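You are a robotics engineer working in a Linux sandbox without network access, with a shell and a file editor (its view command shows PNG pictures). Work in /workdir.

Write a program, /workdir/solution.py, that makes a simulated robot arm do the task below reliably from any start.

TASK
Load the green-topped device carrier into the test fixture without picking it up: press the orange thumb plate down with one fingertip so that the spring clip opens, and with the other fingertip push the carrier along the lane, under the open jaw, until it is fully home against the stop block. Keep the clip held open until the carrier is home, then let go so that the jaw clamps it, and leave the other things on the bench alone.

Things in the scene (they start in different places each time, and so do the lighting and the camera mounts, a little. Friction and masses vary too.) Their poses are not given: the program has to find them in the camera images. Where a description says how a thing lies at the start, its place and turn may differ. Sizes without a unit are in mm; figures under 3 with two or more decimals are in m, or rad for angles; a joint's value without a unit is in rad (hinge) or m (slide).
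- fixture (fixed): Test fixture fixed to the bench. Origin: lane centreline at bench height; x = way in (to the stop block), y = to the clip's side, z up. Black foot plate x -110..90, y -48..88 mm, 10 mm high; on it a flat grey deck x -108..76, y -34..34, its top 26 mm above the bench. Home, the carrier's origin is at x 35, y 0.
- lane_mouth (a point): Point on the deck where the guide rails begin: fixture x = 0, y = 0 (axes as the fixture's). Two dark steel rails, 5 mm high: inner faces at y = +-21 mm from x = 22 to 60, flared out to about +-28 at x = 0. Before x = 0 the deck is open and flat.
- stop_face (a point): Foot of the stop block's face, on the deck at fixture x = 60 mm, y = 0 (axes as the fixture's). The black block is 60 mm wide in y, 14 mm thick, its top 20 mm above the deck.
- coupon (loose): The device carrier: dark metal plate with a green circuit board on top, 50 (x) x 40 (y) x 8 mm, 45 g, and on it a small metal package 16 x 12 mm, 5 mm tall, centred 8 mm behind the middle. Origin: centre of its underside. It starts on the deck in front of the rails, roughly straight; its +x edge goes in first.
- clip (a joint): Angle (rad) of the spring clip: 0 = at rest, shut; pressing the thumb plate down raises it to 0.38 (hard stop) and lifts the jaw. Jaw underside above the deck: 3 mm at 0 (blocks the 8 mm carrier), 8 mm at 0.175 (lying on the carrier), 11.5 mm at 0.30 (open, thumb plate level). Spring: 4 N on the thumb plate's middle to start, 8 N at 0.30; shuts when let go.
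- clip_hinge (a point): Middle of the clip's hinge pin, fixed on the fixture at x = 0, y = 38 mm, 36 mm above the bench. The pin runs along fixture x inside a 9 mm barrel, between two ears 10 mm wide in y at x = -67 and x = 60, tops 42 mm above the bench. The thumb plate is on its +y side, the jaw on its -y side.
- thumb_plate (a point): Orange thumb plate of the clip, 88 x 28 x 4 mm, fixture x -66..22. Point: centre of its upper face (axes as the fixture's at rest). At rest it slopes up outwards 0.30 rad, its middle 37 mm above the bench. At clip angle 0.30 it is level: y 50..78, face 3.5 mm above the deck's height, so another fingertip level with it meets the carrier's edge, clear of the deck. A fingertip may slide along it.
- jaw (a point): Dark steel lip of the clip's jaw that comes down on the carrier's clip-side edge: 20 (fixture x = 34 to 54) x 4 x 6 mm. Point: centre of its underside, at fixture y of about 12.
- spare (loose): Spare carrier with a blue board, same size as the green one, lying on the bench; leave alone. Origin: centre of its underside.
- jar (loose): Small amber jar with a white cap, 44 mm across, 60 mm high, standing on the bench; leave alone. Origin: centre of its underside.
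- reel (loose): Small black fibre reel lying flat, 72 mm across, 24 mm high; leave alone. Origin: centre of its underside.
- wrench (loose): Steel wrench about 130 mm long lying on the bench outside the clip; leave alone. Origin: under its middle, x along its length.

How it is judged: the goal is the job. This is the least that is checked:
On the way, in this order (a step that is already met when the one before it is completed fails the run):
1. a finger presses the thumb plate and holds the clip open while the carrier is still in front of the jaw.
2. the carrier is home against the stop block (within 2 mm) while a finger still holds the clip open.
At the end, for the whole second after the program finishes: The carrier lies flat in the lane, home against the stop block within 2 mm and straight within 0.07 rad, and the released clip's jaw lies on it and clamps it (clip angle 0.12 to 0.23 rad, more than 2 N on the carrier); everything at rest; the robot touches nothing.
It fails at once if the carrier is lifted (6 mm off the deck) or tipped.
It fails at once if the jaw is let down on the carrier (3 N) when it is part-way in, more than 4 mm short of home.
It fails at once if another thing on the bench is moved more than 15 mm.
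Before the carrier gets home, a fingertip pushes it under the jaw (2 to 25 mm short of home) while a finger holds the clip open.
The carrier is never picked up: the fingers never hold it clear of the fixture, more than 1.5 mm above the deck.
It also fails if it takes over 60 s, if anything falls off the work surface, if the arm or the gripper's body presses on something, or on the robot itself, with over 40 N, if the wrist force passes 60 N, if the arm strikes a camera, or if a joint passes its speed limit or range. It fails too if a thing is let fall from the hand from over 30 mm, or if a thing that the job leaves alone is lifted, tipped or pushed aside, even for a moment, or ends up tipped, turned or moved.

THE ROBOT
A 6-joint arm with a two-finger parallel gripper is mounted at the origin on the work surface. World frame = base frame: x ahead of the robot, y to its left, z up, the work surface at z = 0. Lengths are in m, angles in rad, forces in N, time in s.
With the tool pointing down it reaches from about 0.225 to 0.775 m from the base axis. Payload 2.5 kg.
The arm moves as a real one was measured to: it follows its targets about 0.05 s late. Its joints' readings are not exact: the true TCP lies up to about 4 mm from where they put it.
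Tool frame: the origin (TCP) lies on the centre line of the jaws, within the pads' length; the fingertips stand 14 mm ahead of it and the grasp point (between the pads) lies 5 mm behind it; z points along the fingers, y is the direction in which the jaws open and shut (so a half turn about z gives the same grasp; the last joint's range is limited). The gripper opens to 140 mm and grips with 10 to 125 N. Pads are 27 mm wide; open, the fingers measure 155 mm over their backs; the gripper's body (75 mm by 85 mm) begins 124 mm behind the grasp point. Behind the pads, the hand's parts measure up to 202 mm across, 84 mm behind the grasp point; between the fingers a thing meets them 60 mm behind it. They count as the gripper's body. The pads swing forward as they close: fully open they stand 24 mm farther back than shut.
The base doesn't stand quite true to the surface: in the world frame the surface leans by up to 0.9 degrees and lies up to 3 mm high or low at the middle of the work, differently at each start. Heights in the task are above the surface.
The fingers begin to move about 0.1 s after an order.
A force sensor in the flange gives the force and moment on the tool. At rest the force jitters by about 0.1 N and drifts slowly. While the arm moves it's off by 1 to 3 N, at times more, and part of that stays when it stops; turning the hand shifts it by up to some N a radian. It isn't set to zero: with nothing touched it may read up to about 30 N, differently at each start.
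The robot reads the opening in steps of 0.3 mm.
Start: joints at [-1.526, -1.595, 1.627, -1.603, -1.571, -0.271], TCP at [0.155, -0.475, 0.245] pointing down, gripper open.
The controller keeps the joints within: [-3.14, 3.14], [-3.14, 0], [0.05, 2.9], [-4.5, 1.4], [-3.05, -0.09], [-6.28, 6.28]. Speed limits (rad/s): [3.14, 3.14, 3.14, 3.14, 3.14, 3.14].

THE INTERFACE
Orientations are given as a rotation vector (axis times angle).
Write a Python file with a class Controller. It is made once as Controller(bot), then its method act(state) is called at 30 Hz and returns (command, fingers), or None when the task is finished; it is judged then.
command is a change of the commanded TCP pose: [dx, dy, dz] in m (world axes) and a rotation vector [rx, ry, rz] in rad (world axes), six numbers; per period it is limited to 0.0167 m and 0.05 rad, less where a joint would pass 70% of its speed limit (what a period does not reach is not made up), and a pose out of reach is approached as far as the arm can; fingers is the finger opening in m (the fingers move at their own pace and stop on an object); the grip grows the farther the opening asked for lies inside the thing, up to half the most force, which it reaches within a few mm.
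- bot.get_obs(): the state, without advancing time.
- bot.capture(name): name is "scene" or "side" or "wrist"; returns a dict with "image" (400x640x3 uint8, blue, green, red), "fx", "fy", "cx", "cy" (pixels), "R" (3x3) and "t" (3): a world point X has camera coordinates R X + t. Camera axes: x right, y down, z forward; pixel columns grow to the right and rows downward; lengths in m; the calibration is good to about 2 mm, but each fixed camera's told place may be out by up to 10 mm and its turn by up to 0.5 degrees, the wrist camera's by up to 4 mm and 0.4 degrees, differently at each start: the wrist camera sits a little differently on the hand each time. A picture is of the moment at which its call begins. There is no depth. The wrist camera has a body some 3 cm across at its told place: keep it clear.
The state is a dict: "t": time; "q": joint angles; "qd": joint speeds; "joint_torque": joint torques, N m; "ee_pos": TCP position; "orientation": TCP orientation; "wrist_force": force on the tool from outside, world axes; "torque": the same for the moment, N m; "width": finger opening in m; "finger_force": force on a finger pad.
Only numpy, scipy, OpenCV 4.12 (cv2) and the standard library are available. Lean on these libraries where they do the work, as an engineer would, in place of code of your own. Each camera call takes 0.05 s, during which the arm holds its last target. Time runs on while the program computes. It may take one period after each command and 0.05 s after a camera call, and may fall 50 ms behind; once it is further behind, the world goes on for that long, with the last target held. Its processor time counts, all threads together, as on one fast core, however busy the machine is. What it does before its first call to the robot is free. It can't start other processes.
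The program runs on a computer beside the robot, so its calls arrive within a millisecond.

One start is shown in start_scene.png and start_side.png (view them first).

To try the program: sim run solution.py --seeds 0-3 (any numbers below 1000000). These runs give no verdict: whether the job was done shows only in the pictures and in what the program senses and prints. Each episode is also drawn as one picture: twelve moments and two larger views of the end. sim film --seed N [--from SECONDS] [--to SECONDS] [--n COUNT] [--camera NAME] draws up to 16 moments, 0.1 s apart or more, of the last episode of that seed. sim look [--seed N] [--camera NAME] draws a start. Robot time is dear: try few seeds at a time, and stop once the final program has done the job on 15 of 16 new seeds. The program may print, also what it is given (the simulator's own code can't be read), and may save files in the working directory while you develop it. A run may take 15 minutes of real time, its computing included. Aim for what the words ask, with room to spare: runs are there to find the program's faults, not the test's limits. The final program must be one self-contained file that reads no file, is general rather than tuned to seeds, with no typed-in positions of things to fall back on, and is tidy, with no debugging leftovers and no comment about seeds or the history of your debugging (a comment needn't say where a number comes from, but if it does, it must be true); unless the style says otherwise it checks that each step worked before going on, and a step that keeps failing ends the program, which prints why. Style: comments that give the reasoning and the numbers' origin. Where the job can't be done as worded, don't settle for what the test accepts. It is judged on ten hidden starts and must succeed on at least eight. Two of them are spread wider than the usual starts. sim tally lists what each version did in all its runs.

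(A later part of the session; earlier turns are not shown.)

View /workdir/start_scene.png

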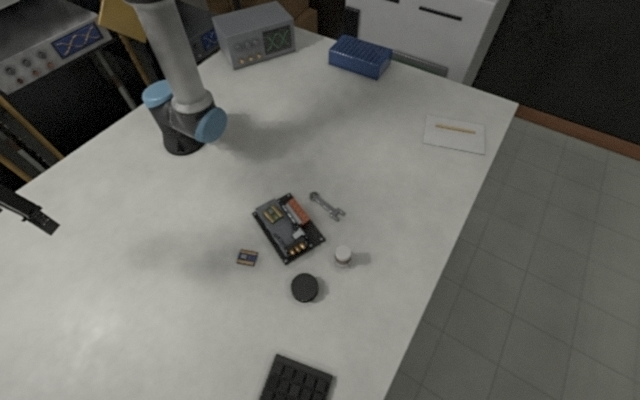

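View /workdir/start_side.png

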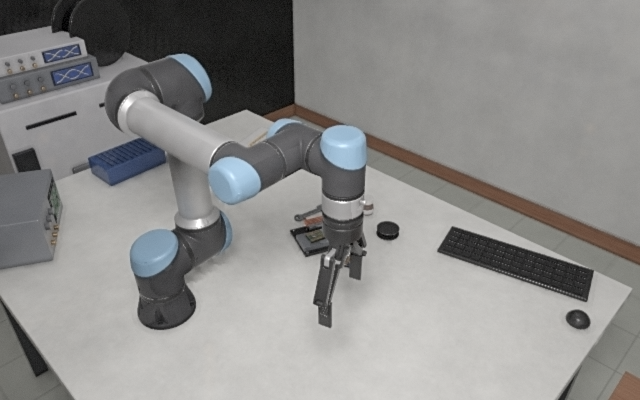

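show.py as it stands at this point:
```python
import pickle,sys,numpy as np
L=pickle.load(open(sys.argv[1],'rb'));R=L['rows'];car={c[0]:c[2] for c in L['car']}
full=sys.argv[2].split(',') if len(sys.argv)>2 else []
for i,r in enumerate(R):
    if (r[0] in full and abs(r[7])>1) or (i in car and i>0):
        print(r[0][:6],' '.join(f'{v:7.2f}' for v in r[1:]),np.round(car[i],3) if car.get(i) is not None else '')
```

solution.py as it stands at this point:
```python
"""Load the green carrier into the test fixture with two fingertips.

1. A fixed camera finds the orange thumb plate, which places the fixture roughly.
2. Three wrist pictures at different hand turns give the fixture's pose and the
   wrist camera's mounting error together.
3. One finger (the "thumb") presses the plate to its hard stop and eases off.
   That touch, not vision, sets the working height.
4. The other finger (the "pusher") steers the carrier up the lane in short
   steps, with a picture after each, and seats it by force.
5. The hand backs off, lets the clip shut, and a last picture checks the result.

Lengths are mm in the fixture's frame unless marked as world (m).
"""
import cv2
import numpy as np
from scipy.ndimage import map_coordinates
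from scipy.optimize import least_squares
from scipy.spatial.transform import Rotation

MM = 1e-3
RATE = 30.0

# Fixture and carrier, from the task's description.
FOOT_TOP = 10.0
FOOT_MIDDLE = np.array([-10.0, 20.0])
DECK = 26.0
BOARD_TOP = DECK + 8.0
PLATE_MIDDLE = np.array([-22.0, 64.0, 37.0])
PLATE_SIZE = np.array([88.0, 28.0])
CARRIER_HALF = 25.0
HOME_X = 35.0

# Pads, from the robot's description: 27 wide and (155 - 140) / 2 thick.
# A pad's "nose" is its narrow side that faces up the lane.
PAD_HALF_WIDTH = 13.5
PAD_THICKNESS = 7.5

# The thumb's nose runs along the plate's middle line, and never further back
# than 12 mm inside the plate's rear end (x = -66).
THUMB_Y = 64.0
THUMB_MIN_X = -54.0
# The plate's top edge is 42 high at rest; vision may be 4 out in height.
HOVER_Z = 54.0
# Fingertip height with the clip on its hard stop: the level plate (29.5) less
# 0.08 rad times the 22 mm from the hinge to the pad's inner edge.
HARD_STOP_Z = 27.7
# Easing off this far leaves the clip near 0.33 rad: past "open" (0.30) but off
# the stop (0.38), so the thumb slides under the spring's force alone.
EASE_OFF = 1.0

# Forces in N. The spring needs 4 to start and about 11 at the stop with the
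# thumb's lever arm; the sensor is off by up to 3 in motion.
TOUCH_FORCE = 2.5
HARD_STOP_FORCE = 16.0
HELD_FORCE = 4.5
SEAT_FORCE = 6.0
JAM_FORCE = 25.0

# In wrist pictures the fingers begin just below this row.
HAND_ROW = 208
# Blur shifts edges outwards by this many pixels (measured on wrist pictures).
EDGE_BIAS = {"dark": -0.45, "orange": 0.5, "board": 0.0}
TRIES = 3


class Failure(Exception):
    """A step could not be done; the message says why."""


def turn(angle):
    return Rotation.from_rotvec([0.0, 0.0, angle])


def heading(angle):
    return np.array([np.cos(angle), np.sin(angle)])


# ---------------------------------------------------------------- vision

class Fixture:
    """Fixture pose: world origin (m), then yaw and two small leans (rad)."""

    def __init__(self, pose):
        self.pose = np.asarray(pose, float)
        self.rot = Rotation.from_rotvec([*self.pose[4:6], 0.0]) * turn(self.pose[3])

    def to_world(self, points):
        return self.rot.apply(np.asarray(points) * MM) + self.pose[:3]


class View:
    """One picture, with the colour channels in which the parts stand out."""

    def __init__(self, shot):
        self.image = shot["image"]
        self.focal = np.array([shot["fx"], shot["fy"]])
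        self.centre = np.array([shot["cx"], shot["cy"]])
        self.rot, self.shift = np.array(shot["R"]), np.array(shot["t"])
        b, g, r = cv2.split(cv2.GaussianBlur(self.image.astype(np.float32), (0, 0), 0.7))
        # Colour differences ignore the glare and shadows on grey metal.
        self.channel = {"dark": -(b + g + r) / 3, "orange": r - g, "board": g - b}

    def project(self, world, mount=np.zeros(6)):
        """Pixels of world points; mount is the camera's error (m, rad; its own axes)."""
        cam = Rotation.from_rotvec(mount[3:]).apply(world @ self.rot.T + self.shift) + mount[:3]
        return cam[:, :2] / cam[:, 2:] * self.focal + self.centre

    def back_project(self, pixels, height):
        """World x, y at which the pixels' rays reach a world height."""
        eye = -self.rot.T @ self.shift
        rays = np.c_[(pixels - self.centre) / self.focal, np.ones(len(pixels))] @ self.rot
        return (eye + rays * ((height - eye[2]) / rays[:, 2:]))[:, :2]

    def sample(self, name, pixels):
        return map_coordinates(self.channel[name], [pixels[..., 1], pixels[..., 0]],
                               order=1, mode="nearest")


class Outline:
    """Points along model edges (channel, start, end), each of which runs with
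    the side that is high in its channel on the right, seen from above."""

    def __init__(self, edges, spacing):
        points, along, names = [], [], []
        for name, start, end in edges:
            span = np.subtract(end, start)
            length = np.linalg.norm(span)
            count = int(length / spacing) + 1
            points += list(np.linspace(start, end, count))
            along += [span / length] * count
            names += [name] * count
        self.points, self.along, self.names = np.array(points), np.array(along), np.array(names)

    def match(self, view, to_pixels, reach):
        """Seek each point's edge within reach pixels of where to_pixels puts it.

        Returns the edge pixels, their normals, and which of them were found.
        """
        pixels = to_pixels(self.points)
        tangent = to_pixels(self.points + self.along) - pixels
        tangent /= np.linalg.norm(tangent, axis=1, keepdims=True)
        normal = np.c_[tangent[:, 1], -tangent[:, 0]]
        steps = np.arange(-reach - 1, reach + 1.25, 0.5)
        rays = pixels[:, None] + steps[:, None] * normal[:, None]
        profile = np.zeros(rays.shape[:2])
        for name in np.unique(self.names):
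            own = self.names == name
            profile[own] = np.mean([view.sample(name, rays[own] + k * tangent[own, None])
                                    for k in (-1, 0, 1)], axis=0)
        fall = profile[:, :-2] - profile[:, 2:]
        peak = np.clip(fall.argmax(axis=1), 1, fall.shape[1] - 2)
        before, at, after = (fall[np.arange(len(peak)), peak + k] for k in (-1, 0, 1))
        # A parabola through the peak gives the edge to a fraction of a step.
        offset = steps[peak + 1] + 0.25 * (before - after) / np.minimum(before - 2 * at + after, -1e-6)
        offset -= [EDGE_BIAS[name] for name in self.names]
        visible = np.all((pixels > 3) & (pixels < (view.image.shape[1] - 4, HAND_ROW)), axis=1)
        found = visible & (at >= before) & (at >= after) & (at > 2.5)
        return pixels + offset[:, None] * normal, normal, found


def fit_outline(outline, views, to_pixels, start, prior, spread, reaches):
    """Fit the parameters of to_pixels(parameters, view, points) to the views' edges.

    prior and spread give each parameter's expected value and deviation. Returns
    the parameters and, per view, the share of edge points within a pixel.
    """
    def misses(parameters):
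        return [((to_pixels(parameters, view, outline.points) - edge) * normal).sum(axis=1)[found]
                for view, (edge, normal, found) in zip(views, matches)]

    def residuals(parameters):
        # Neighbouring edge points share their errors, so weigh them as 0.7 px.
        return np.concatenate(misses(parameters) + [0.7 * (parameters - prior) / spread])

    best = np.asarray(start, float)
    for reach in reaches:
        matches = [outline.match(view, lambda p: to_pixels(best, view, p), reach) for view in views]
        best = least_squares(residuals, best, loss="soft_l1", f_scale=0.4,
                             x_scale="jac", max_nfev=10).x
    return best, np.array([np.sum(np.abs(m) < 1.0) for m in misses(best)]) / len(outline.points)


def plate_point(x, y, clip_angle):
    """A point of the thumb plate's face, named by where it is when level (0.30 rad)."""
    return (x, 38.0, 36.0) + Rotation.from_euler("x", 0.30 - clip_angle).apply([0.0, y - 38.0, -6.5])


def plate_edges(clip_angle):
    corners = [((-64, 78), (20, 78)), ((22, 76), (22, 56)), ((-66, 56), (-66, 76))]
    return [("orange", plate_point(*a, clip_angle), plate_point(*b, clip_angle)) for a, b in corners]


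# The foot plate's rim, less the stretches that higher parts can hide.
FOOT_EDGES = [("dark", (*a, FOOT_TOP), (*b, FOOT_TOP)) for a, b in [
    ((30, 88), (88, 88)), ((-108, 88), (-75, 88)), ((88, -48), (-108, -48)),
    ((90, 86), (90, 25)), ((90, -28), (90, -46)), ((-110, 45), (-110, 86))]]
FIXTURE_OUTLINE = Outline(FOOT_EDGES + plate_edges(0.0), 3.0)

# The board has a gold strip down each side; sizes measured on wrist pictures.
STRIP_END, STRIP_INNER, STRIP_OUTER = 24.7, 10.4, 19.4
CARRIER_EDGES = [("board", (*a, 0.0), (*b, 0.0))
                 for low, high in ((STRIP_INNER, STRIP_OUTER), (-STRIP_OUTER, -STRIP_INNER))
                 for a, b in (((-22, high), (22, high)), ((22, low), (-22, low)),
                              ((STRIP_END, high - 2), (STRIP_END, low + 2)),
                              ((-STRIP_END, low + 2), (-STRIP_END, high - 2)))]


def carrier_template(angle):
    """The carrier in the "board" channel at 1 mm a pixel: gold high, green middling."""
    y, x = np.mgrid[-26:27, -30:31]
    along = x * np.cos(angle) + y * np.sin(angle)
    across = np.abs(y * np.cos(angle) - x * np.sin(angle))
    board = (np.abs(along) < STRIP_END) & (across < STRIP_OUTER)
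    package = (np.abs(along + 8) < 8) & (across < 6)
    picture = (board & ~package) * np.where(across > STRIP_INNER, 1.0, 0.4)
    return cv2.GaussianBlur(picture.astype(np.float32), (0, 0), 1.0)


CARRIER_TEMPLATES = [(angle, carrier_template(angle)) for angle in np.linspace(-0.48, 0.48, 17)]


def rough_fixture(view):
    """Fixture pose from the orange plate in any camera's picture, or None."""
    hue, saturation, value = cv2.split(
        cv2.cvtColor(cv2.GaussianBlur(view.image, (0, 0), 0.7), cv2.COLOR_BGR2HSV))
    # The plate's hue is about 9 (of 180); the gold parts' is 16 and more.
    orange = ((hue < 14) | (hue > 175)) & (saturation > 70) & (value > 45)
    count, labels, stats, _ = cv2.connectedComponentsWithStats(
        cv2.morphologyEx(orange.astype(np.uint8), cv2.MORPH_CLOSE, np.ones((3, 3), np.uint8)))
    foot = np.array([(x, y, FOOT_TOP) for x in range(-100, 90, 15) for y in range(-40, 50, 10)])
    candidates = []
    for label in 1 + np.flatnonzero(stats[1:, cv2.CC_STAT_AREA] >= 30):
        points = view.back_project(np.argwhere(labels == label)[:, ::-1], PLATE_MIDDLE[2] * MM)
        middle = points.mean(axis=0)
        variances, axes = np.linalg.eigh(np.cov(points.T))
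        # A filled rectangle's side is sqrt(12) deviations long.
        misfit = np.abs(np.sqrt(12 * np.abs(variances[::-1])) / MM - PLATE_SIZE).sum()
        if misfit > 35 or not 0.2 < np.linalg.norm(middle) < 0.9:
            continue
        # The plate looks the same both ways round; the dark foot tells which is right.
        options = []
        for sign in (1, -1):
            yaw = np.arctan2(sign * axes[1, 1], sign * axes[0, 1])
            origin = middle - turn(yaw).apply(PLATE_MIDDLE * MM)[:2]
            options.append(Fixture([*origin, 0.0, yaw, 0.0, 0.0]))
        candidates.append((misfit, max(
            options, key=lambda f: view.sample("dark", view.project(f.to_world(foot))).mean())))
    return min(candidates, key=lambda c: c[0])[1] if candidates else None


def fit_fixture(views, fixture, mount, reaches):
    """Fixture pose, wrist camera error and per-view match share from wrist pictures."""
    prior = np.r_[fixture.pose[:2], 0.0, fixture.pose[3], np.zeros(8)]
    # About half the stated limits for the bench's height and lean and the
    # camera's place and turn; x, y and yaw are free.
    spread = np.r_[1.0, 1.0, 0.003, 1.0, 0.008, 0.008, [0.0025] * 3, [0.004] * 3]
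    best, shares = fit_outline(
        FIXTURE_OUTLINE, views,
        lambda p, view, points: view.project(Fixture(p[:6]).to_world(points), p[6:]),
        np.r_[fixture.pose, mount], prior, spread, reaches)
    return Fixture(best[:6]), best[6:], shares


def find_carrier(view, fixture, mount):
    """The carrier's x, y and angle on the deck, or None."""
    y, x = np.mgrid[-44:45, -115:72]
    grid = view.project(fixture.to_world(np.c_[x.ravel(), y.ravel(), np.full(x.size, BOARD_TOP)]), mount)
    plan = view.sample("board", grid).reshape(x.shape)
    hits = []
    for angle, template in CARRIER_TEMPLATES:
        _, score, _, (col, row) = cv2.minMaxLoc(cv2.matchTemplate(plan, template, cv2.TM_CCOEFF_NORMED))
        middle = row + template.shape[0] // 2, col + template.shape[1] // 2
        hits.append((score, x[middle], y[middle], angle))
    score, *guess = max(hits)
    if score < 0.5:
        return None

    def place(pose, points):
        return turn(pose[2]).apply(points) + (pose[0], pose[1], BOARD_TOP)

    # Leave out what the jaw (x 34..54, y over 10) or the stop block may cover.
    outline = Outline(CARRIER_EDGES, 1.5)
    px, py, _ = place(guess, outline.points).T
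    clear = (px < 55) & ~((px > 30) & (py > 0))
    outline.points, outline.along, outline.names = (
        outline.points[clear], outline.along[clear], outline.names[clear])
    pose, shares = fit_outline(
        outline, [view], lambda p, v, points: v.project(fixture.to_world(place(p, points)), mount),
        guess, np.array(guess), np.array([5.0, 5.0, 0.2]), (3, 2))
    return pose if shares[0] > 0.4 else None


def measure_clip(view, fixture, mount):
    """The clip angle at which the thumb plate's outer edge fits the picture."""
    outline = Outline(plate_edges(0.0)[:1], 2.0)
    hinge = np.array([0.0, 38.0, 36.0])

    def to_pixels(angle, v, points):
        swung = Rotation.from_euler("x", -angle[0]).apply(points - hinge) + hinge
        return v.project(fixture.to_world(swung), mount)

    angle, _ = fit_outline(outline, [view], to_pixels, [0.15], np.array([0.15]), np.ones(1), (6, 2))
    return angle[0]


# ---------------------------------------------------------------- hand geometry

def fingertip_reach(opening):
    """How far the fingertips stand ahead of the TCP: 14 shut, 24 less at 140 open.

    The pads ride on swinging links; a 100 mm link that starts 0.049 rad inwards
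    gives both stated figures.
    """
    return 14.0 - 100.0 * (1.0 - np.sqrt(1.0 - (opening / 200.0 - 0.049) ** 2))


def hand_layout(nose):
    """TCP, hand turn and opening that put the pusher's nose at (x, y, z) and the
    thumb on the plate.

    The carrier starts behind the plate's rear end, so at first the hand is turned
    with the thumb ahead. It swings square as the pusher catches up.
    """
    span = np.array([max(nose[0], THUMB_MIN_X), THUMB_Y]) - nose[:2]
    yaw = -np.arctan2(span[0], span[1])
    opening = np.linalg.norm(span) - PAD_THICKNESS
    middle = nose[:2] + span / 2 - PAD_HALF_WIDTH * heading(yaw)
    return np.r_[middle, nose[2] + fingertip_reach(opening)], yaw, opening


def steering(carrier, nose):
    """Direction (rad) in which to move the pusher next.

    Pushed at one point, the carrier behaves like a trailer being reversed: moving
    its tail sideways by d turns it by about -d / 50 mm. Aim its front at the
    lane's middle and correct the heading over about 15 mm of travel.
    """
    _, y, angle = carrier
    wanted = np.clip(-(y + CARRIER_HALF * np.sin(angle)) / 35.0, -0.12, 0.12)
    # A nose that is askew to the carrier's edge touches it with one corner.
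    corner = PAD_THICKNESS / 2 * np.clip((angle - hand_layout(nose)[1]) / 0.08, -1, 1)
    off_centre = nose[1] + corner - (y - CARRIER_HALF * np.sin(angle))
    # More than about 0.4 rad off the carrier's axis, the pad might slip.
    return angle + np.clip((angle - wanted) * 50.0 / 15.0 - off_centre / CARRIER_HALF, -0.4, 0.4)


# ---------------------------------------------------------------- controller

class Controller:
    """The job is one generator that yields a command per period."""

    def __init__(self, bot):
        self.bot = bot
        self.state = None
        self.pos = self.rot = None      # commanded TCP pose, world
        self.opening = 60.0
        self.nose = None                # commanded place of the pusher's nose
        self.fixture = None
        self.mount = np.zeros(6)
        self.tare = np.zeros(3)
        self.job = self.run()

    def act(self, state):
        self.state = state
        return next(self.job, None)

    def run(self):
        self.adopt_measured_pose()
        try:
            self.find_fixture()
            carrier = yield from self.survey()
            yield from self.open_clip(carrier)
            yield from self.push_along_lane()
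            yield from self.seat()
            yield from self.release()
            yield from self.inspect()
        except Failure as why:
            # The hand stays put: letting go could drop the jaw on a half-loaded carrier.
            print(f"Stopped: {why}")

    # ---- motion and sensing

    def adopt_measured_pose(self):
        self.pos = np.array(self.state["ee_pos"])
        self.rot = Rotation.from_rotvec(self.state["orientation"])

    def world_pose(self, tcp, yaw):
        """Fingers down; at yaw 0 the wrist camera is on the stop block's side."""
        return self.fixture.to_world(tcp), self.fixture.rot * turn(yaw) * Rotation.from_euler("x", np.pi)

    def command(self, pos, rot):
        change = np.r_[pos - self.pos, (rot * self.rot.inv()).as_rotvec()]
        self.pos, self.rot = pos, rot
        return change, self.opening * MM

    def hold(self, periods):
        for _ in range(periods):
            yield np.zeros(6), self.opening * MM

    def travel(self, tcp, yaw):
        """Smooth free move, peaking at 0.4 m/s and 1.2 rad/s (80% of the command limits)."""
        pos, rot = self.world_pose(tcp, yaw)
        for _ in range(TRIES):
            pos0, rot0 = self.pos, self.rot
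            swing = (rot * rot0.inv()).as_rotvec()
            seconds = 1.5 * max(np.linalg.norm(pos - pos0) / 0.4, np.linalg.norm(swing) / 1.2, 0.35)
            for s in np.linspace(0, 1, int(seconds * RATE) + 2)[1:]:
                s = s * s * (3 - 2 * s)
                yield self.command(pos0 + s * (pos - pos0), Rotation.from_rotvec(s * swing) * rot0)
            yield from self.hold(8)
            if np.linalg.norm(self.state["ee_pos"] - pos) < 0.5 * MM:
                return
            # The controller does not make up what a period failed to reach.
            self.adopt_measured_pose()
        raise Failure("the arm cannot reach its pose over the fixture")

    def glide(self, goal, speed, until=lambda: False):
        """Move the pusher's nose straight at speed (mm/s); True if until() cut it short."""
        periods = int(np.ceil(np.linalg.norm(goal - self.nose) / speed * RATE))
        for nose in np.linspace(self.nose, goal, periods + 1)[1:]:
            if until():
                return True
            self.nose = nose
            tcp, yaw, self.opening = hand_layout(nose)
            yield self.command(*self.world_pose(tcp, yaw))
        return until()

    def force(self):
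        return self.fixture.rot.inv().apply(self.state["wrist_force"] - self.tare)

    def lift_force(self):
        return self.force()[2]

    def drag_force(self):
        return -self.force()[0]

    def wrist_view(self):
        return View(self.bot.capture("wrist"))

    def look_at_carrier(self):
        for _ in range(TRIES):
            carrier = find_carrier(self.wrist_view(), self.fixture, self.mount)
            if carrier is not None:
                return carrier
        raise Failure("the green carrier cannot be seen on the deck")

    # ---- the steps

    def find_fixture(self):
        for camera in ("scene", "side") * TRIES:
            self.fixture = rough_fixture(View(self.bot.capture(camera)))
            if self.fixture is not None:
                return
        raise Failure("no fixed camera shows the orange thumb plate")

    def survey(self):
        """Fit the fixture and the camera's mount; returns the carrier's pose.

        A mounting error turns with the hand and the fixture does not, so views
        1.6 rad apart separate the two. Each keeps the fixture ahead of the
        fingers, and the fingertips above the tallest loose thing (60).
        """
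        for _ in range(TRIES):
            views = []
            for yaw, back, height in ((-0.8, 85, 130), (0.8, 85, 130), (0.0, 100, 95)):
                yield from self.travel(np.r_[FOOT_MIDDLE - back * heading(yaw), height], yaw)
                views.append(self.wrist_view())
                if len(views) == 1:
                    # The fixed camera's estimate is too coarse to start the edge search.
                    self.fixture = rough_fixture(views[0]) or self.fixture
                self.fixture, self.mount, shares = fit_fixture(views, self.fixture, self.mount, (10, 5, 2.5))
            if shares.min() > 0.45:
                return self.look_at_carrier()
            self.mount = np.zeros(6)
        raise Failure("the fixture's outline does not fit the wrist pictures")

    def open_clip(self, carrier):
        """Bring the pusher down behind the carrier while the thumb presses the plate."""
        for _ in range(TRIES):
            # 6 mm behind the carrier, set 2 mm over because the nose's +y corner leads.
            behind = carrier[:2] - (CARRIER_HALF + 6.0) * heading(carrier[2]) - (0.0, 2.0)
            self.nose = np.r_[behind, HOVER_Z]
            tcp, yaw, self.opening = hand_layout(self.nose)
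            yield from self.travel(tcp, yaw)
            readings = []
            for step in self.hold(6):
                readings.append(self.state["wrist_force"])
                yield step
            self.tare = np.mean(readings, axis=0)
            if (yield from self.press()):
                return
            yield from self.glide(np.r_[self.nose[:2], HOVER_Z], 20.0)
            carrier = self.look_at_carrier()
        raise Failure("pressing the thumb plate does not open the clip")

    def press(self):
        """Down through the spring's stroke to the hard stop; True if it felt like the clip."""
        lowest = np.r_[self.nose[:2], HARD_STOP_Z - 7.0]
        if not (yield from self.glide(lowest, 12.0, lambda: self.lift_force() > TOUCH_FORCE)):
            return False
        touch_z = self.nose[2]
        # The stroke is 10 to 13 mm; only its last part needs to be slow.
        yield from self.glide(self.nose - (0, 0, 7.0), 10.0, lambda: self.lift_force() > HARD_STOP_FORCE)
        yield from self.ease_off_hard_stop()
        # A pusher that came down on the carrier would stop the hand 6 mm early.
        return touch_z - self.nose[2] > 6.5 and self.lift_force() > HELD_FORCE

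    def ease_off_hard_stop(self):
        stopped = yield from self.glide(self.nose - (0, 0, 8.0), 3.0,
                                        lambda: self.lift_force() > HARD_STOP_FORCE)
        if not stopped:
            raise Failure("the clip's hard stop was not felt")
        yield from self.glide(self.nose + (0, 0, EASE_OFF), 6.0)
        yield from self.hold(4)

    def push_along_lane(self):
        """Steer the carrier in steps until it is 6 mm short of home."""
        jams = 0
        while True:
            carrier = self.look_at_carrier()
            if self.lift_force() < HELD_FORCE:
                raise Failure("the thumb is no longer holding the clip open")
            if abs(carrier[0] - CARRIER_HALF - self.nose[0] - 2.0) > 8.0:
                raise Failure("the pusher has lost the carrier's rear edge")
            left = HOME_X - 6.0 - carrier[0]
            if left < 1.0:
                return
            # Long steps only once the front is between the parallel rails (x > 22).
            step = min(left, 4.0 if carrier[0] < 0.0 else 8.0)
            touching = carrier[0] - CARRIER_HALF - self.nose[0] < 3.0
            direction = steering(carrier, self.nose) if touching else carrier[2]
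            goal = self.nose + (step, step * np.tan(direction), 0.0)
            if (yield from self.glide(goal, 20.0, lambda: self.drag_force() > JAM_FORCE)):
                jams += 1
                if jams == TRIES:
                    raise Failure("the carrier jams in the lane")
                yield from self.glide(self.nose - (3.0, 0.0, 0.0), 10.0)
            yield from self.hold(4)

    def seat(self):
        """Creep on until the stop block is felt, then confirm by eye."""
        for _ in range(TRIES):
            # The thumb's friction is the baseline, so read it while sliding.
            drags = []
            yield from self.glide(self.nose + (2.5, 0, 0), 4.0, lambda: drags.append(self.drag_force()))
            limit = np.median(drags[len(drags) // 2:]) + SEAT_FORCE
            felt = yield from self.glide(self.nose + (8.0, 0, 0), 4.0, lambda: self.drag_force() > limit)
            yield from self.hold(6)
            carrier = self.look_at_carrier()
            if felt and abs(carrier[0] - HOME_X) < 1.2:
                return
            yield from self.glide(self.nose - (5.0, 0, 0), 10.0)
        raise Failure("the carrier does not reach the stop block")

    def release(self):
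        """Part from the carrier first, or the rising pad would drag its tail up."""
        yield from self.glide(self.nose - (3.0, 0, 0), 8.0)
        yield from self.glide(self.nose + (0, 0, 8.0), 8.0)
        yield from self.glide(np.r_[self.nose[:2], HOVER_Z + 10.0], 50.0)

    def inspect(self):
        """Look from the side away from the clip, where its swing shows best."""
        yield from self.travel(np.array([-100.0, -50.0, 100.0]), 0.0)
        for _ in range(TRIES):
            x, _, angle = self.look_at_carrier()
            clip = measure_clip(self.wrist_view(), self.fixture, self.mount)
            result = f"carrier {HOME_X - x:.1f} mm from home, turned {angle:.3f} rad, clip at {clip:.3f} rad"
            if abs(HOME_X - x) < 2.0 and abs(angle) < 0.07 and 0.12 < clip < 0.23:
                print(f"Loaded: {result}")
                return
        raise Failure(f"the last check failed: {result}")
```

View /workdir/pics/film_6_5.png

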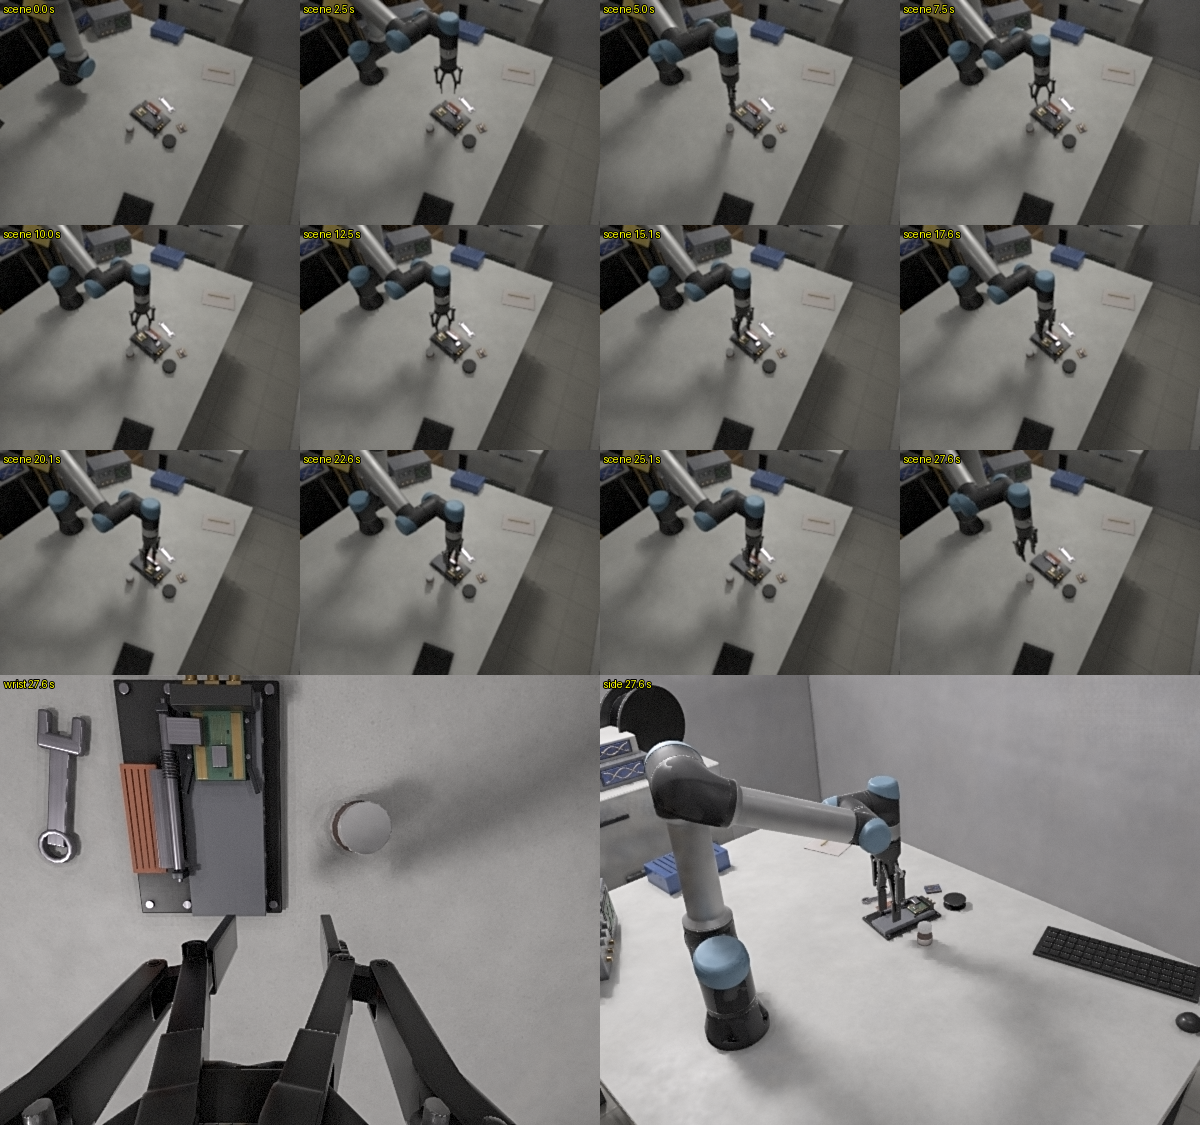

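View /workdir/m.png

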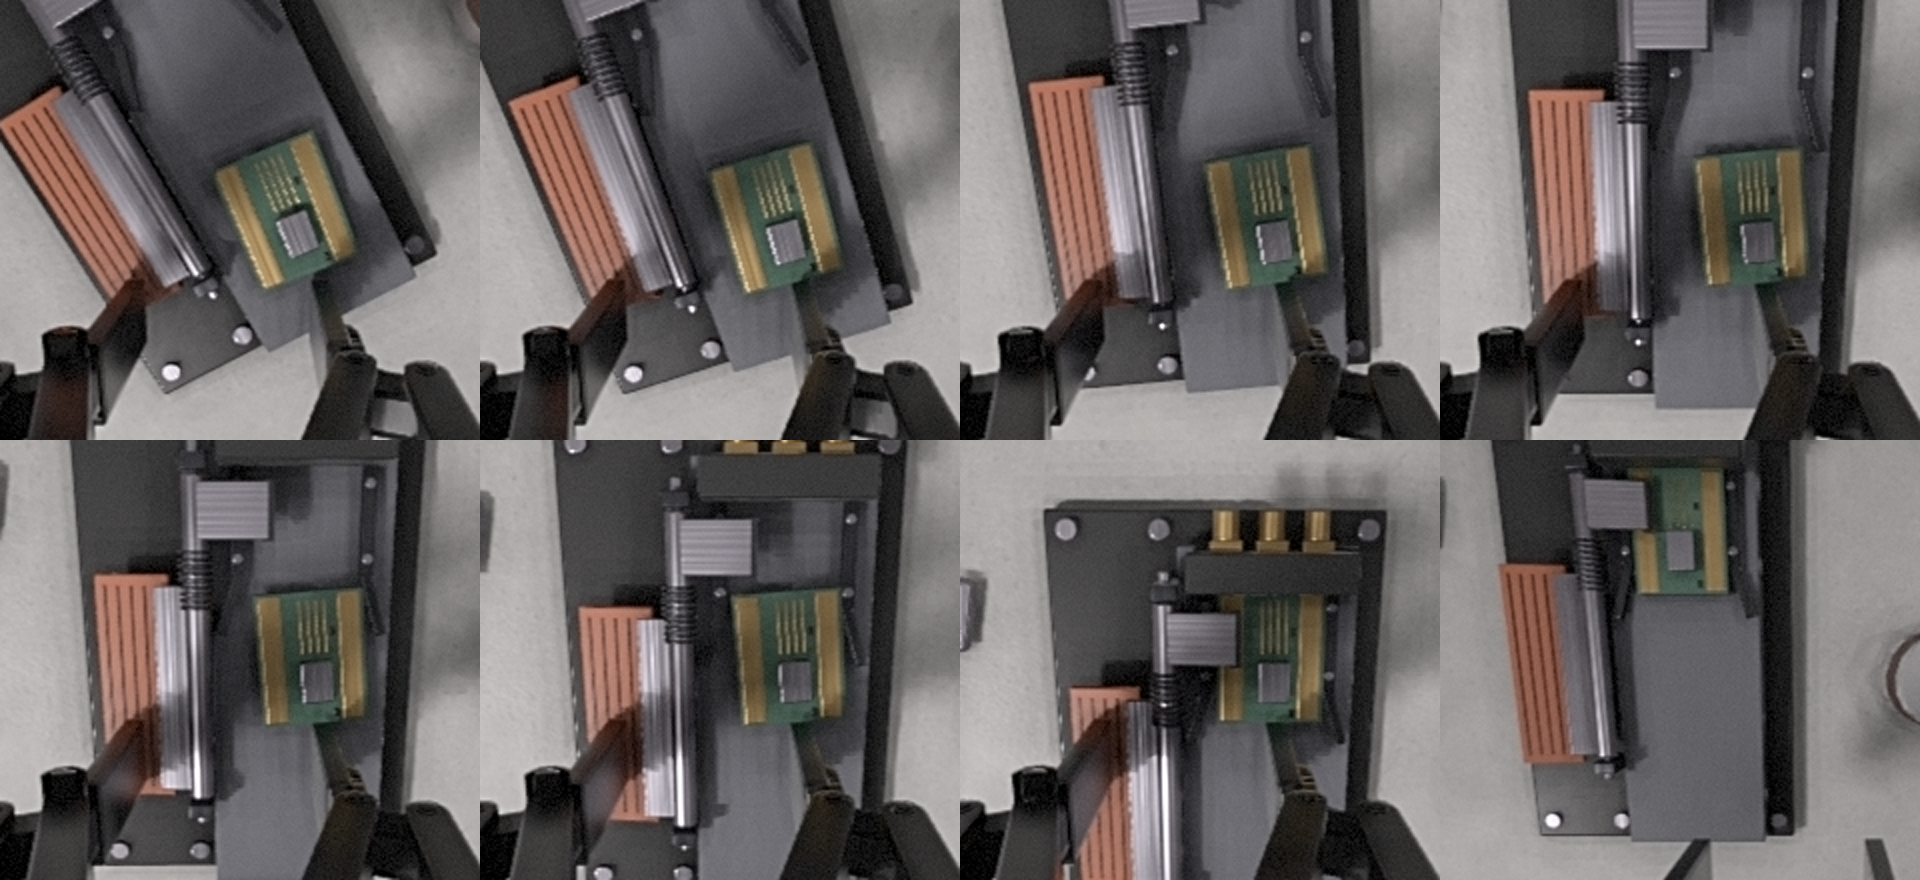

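```bash
cd /workdir; python3 - <<'E'
s=open('solution.py').read()
def rep(a,b):
    global s
    assert s.count(a)==1,a
    s=s.replace(a,b)
rep('''# Easing off this far leaves the clip near 0.33 rad: past "open" (0.30) but off
# the stop (0.38), so the thumb slides under the spring's force alone.
EASE_OFF = 1.0
''','''# Easing off from the stop: about 1 mm undoes the arm's give (measured), and 1 mm
# more leaves the clip near 0.335 rad, between "open" (0.30) and the stop (0.38).
EASE_OFF = 2.0
''')
rep("TOUCH_FORCE = 2.5","TOUCH_FORCE = 2.0")
rep("HELD_FORCE = 4.5\n","HELD_FORCE = 4.5\nRUBBING_FORCE = 13.0\n")
a=s.index("        # The stroke is 10 to 13 mm");b=s.index("    def push_along_lane")
s=s[:a]+'''
        def on_stop():
            return self.lift_force() > HARD_STOP_FORCE

        # The stroke is 10 to 13 mm; only its last part needs to be slow.
        yield from self.glide(self.nose - (0, 0, 7.0), 10.0, on_stop)
        if not (yield from self.glide(lowest, 3.0, on_stop)):
            return False
        stroke = touch_z - self.nose[2]
        yield from self.glide(self.nose + (0, 0, EASE_OFF), 6.0)
        yield from self.hold(4)
        # Anything but the clip would stop the hand sooner and not follow it back up.
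        return stroke > 7.0 and self.lift_force() > HELD_FORCE

'''+s[b:]
rep('''until it is 6 mm short of home."""
        jams = 0
''','''until it is 7 mm short of home."""
        jams = 0
        ceiling = self.nose[2] + 0.9
''')
rep("left = HOME_X - 6.0 -","left = HOME_X - 7.0 -")
rep('''            if (yield from self.glide(goal, 20.0''','''            # The deck's lean is only roughly known: rise a little if the clip is
            # back on its stop, but never so far that it falls below "open".
            if self.lift_force() > RUBBING_FORCE:
                goal[2] = min(goal[2] + 0.3, ceiling)
            if (yield from self.glide(goal, 20.0''')
rep("self.nose + (2.5, 0, 0), 4.0","self.nose + (3.5, 0, 0), 4.0")
rep("self.nose - (5.0, 0, 0), 10.0","self.nose - (6.0, 0, 0), 10.0")
rep("abs(carrier[0] - HOME_X) < 1.2","abs(carrier[0] - HOME_X) < 1.0")
open('solution.py','w').write(s)
E
cat >> dbg_tail.py <<'E'
E
cat > summ.py <<'E'
import pickle,sys,numpy as np
np.set_printoptions(precision=1,suppress=True,linewidth=200)
for fn in sys.argv[1:]:
    L=pickle.load(open(fn,'rb'));R=L['rows'];n=np.array([r[0] for r in R]);A=np.array([r[1:] for r in R])
    C=[(i,c) for i,_,c in L['car'] if i<len(R) and n[i] in('push_along_lane','seat') and c is not None];I=[i for i,_ in C];c=np.array([c for _,c in C])
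    print(fn,'zstop %.1f'%np.nanmin(A[n=='open_clip',3]),'z',A[I[0],3].round(1),A[I[-1],3].round(1),'maxdrag %.1f'%-A[n=='push_along_lane',4].min(),'seat end nose %.1f'%A[n=='seat',1].max())
    print('  x ',c[::2,0]);print('  y ',c[::2,1]);print('  th',c[::2,2]*100);print('  Fz',A[I,6][::2])
E
cat solution.py dbg_tail.py > dbg.py; sim run dbg.py --seeds 0-3; python3 summ.py $(ls -tr data/r_*|tail -4)
```

```text
seed 0: ran (25.2 s)
  peaks (forces smoothed over 0.04 s; joint_speed as a share of its limit): {'wrist_N': 22.45, 'joint_speed': 0.42}
  printed:
    Loaded: carrier 0.2 mm from home, turned 0.004 rad, clip at 0.185 rad
    data/r_643_-95.pkl [ 642.97  -94.73   -0.   -432.6    -2.11   11.34] [ 1.04  3.75  0.37 -0.32 -2.01 -1.06] [0.69 0.86 0.68] 3
    start [-35.56   2.89   0.05] misses 0
seed 1: ran (31.48 s)
  peaks (forces smoothed over 0.04 s; joint_speed as a share of its limit): {'wrist_N': 20.91, 'joint_speed': 0.42}
  printed:
    Loaded: carrier 0.7 mm from home, turned 0.020 rad, clip at 0.183 rad
    data/r_533_14.pkl [533.33  14.42  -0.46 407.03  -9.86  10.79] [-2.44  2.64  1.21 -1.29 -1.36  0.47] [0.89 0.9  0.8 ] 3
    start [-50.46  -0.65  -0.03] misses 0
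seed 2: ran (25.62 s)
  peaks (forces smoothed over 0.04 s; joint_speed as a share of its limit): {'wrist_N': 18.94, 'joint_speed': 0.43}
  printed:
    Loaded: carrier -0.4 mm from home, turned 0.002 rad, clip at 0.178 rad
    data/r_610_-155.pkl [ 610.18 -155.32   -2.53 -369.56   -5.14    3.9 ] [ 0.68  3.02  3.99 -1.04  2.74  0.39] [0.89 0.93 0.8 ] 3
    start [-41.94   1.49  -0.11] misses 0
seed 3: ran (28.03 s)
  peaks (forces smoothed over 0.04 s; joint_speed as a share of its limit): {'wrist_N': 9.81, 'joint_speed': 0.43}
  printed:
    Stopped: pressing the thumb plate does not open the clip
    data/r_605_-25.pkl [605.12 -24.66   4.06  80.71 -25.47  -0.13] [ 2.37 -0.22 -2.72 -8.33 -7.52  3.44] [0.72 0.59 0.69] 3
    start [-55.67   1.84  -0.08] misses 0
seed 0 drawn, picture: /workdir/pics/film_10_0.png
seed 1 drawn, picture: /workdir/pics/film_10_1.png
seed 2 drawn, picture: /workdir/pics/film_10_2.png
seed 3 drawn, picture: /workdir/pics/film_10_3.png
4 run
Traceback (most recent call last):
  File "/workdir/summ.py", line 6, in <module>
    print(fn,'zstop %.1f'%np.nanmin(A[n=='open_clip',3]),'z',A[I[0],3].round(1),A[I[-1],3].round(1),'maxdrag %.1f'%-A[n=='push_along_lane',4].min(),'seat end nose %.1f'%A[n=='seat',1].max())
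                                                               ~^^^
IndexError: list index out of range
```

```bash
cd /workdir; python3 summ.py data/r_643_-95.pkl data/r_533_14.pkl data/r_610_-155.pkl; python3 show.py data/r_533_14.pkl | tail -6;  python3 show.py data/r_605_-25.pkl open_clip | awk 'NR%6==0' | head -40
cat > over.py <<'E'
from solution import *
import pickle,sys
L=pickle.load(open(sys.argv[1],'rb'));V=[View(s[2]) for s in L['shots'] if s[0]=='wrist'][:3]
p,m,_=L['fits'][-1];f=Fixture(p);o=[]
for v in V:
    im=cv2.resize(v.image,None,fx=3,fy=3,interpolation=cv2.INTER_CUBIC)
    e,n,ok=FIXTURE_OUTLINE.match(v,lambda q:v.project(f.to_world(q),m),2.5)
    for u,q,k in zip(v.project(f.to_world(FIXTURE_OUTLINE.points),m),e,ok):
        cv2.circle(im,tuple(int(a) for a in (u+.5)*3),1,(0,0,255),-1)
        if k:cv2.circle(im,tuple(int(a) for a in (q+.5)*3),1,(0,255,0),-1)
    o.append(im[0:700,620:1280])
cv2.imwrite('m.png',np.hstack(o))
E
python3 over.py data/r_605_-25.pkl
```

View /workdir/m.png

```text
data/r_643_-95.pkl zstop 26.7 z 28.7 28.7 maxdrag 10.2 seat end nose 11.6
  x  [-35.9 -32.9 -25.7 -17.7  -9.7  -1.6  10.2  26. ]
  y  [ 2.5  3.1  4.   5.5  4.9  2.7  0.5 -0.2]
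  th [  4.9  -0.4  -4.   -6.3 -13.4 -12.3  -5.7  -0.7]
  Fz [ 9.2  8.5  9.1  9.1  9.5  9.3 10.   9.1]
data/r_533_14.pkl zstop 26.4 z 28.4 28.4 maxdrag 8.3 seat end nose 11.3
  x  [-50.8 -47.6 -39.9 -32.1 -24.9 -17.   -9.   -1.   11.2  27.1  34. ]
  y  [-0.8 -1.3 -1.9 -2.1 -2.1 -2.  -1.7 -1.8 -1.7 -1.3 -1.1]
  th [-2.4 -1.   2.5  3.1  3.7  3.4  1.6  2.   1.5  2.4  2.2]
  Fz [ 8.1  8.3  8.1  7.7  8.8  9.6  9.5  9.5  9.2  9.5 14. ]
data/r_610_-155.pkl zstop 25.8 z 27.8 27.8 maxdrag 8.4 seat end nose 11.3
  x  [-42.4 -39.5 -31.7 -24.5 -16.5  -8.5  -0.6  11.5  27.5]
  y  [ 1.5  0.5 -1.2 -1.4 -1.4 -1.5 -1.5 -1.6 -1.3]
  th [-11.   -8.   -1.6   0.9   0.7   0.7   0.6   1.9   0.8]
  Fz [ 9.1  8.1  7.7  8.7  9.1 10.   9.1  9.1  9. ]
push_a   19.40   -4.83   -4.21   28.37   -6.39    2.16    8.95  -19.32   29.75   39.27   60.71   60.79    4.92 [ 1.9294e+01 -1.6010e+00  1.4000e-02]
seat   20.02    2.68   -4.17   28.37   -7.08    2.28    9.49  -11.32   29.79   39.28   60.67   60.79    4.91 [ 2.712e+01 -1.288e+00  2.400e-02]
seat   22.47   10.92   -4.17   28.37  -15.03    3.73   14.38   -3.34   29.78   39.19   60.67   60.79    8.83 [ 3.3976e+01 -1.0410e+00  2.6000e-02]
seat   24.82   10.82   -4.17   28.37  -13.77    3.25   14.04   -3.35   29.70   39.25   60.67   60.79    8.40 [ 3.398e+01 -1.052e+00  2.200e-02]
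releas   27.23   11.03   -4.17   28.37  -14.06    2.30   14.13   -3.24   29.67   39.26   60.67   60.79    8.58 [ 3.4999e+01 -9.5000e-01  1.7000e-02]
   30.08    8.28   -4.17   64.00    0.18    2.01    0.05 -100.03  -50.03  100.02   60.67   60.79    0.00 [ 3.4288e+01 -5.0200e-01  2.0000e-02]
open_c    7.22  -86.57    2.34   54.00    3.85    0.20   -1.16  -82.80   39.23   64.96   62.24   62.28    0.00 
open_c    9.68  -86.57    2.34   30.13   -0.40    1.61    3.85  -82.09   39.57   41.58   62.24   62.28    1.61 
open_c    9.88  -86.57    2.34   28.13   -0.46    1.67    5.07  -82.07   39.63   39.65   62.24   62.28    1.94 
open_c   10.08  -86.57    2.34   26.13   -0.93    2.36    4.81  -82.05   39.66   37.67   62.24   62.28    2.32 
open_c   10.28  -86.57    2.34   24.60   -1.13    1.25    6.08  -82.02   39.63   35.75   62.24   62.28    2.78 
open_c   10.48  -86.57    2.34   24.02   -1.89    1.60    6.02  -82.02   39.61   35.06   62.24   62.28    2.92 
open_c   10.68  -86.57    2.34   23.43   -1.47    1.59    6.08  -82.01   39.59   34.51   62.24   62.28    3.11 
open_c   10.88  -86.57    2.34   22.85   -1.54    1.11    7.03  -81.98   39.53   33.96   62.24   62.28    3.33 
open_c   11.08  -86.57    2.34   22.26   -1.24    1.17    7.23  -81.97   39.47   33.41   62.24   62.28    3.62 
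open_c   11.28  -86.57    2.34   21.68   -1.99    0.50    7.86  -81.94   39.43   32.87   62.24   62.28    4.04 
open_c   11.48  -86.57    2.34   21.09   -2.83    0.21    8.67  -81.90   39.37   32.34   62.24   62.28    4.45 
open_c   11.68  -86.57    2.34   22.03   -2.13   -0.14    8.50  -81.89   39.29   31.89   62.24   62.28    4.73 
open_c   11.88  -86.57    2.34   26.03   -0.72    2.43    5.50  -82.04   39.65   35.31   62.24   62.28    2.64 
open_c   12.08  -86.57    2.34   30.02   -0.76    2.13    3.83  -82.11   39.72   39.19   62.24   62.28    1.81 
open_c   12.28  -86.57    2.34   34.02   -0.09    0.90    2.12  -82.16   39.56   43.13   62.24   62.28    0.80 
open_c   16.23  -86.48    1.97   31.47   -0.25   -0.14    4.36  -82.12   39.28   42.87   62.52   62.58    1.40 
open_c   16.43  -86.48    1.97   29.47   -1.60    1.00    4.78  -82.07   39.38   40.90   62.52   62.58    1.71 
open_c   16.63  -86.48    1.97   27.47   -1.66    1.43    5.07  -82.04   39.43   38.94   62.52   62.58    2.06 
open_c   16.83  -86.48    1.97   25.47   -1.48    1.46    5.19  -82.02   39.44   36.97   62.52   62.58    2.46 
open_c   17.03  -86.48    1.97   24.41   -1.38    1.51    6.42  -81.98   39.39   35.41   62.52   62.58    2.82 
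open_c   17.23  -86.48    1.97   23.82   -0.90    1.10    6.91  -81.97   39.37   34.86   62.52   62.58    2.98 
open_c   17.43  -86.48    1.97   23.24   -1.93    1.03    7.26  -81.96   39.35   34.30   62.52   62.58    3.18 
open_c   17.63  -86.48    1.97   22.65   -1.49    0.25    7.47  -81.95   39.29   33.74   62.52   62.58    3.41 
open_c   17.83  -86.48    1.97   22.07   -1.96    0.36    8.23  -81.92   39.24   33.20   62.52   62.58    3.74 
open_c   18.03  -86.48    1.97   21.48   -2.28   -0.36    9.10  -81.88   39.17   32.67   62.52   62.58    4.17 
open_c   18.23  -86.48    1.97   20.90   -2.27   -1.02    9.86  -81.85   39.10   32.15   62.52   62.58    4.57 
open_c   18.43  -86.48    1.97   23.36   -2.11   -0.33    8.24  -81.94   39.18   32.74   62.52   62.58    3.87 
open_c   18.63  -86.48    1.97   27.36   -1.23    1.72    4.87  -82.05   39.48   36.55   62.52   62.58    2.32 
open_c   18.83  -86.48    1.97   31.36   -0.45    1.02    3.70  -82.11   39.47   40.46   62.52   62.58    1.60 
open_c   21.72  -86.48    1.79   45.67    0.74   -0.32    1.49  -82.21   39.14   57.04   62.68   62.58    0.00 
open_c   22.48  -86.48    1.79   36.56   -0.21   -0.24    1.09  -82.22   39.14   47.91   62.68   62.58    0.00 
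open_c   22.98  -86.48    1.79   30.80    0.53    0.76    3.97  -82.07   39.19   42.19   62.68   62.58    1.51 
open_c   23.18  -86.48    1.79   28.80   -0.26    1.52    5.26  -82.07   39.30   40.23   62.68   62.58    1.82 
open_c   23.38  -86.48    1.79   26.80   -0.31    1.16    5.15  -82.04   39.34   38.26   62.68   62.58    2.18 
open_c   23.58  -86.48    1.79   24.80   -0.92    1.19    5.57  -82.01   39.31   36.32   62.68   62.58    2.62 
open_c   23.78  -86.48    1.79   24.21   -1.19    1.56    6.27  -81.99   39.29   35.20   62.68   62.58    2.87 
open_c   23.98  -86.48    1.79   23.63   -1.13    1.09    7.07  -81.97   39.26   34.65   62.68   62.58    3.05 
open_c   24.18  -86.48    1.79   23.04   -1.66    1.14    7.08  -81.96   39.21   34.09   62.68   62.58    3.25 
open_c   24.38  -86.48    1.79   22.46   -1.65    1.35    7.78  -81.95   39.17   33.53   62.68   62.58    3.51 
open_c   24.58  -86.48    1.79   21.87   -1.81    0.38    8.42  -81.91   39.10   33.01   62.68   62.58    3.89
```

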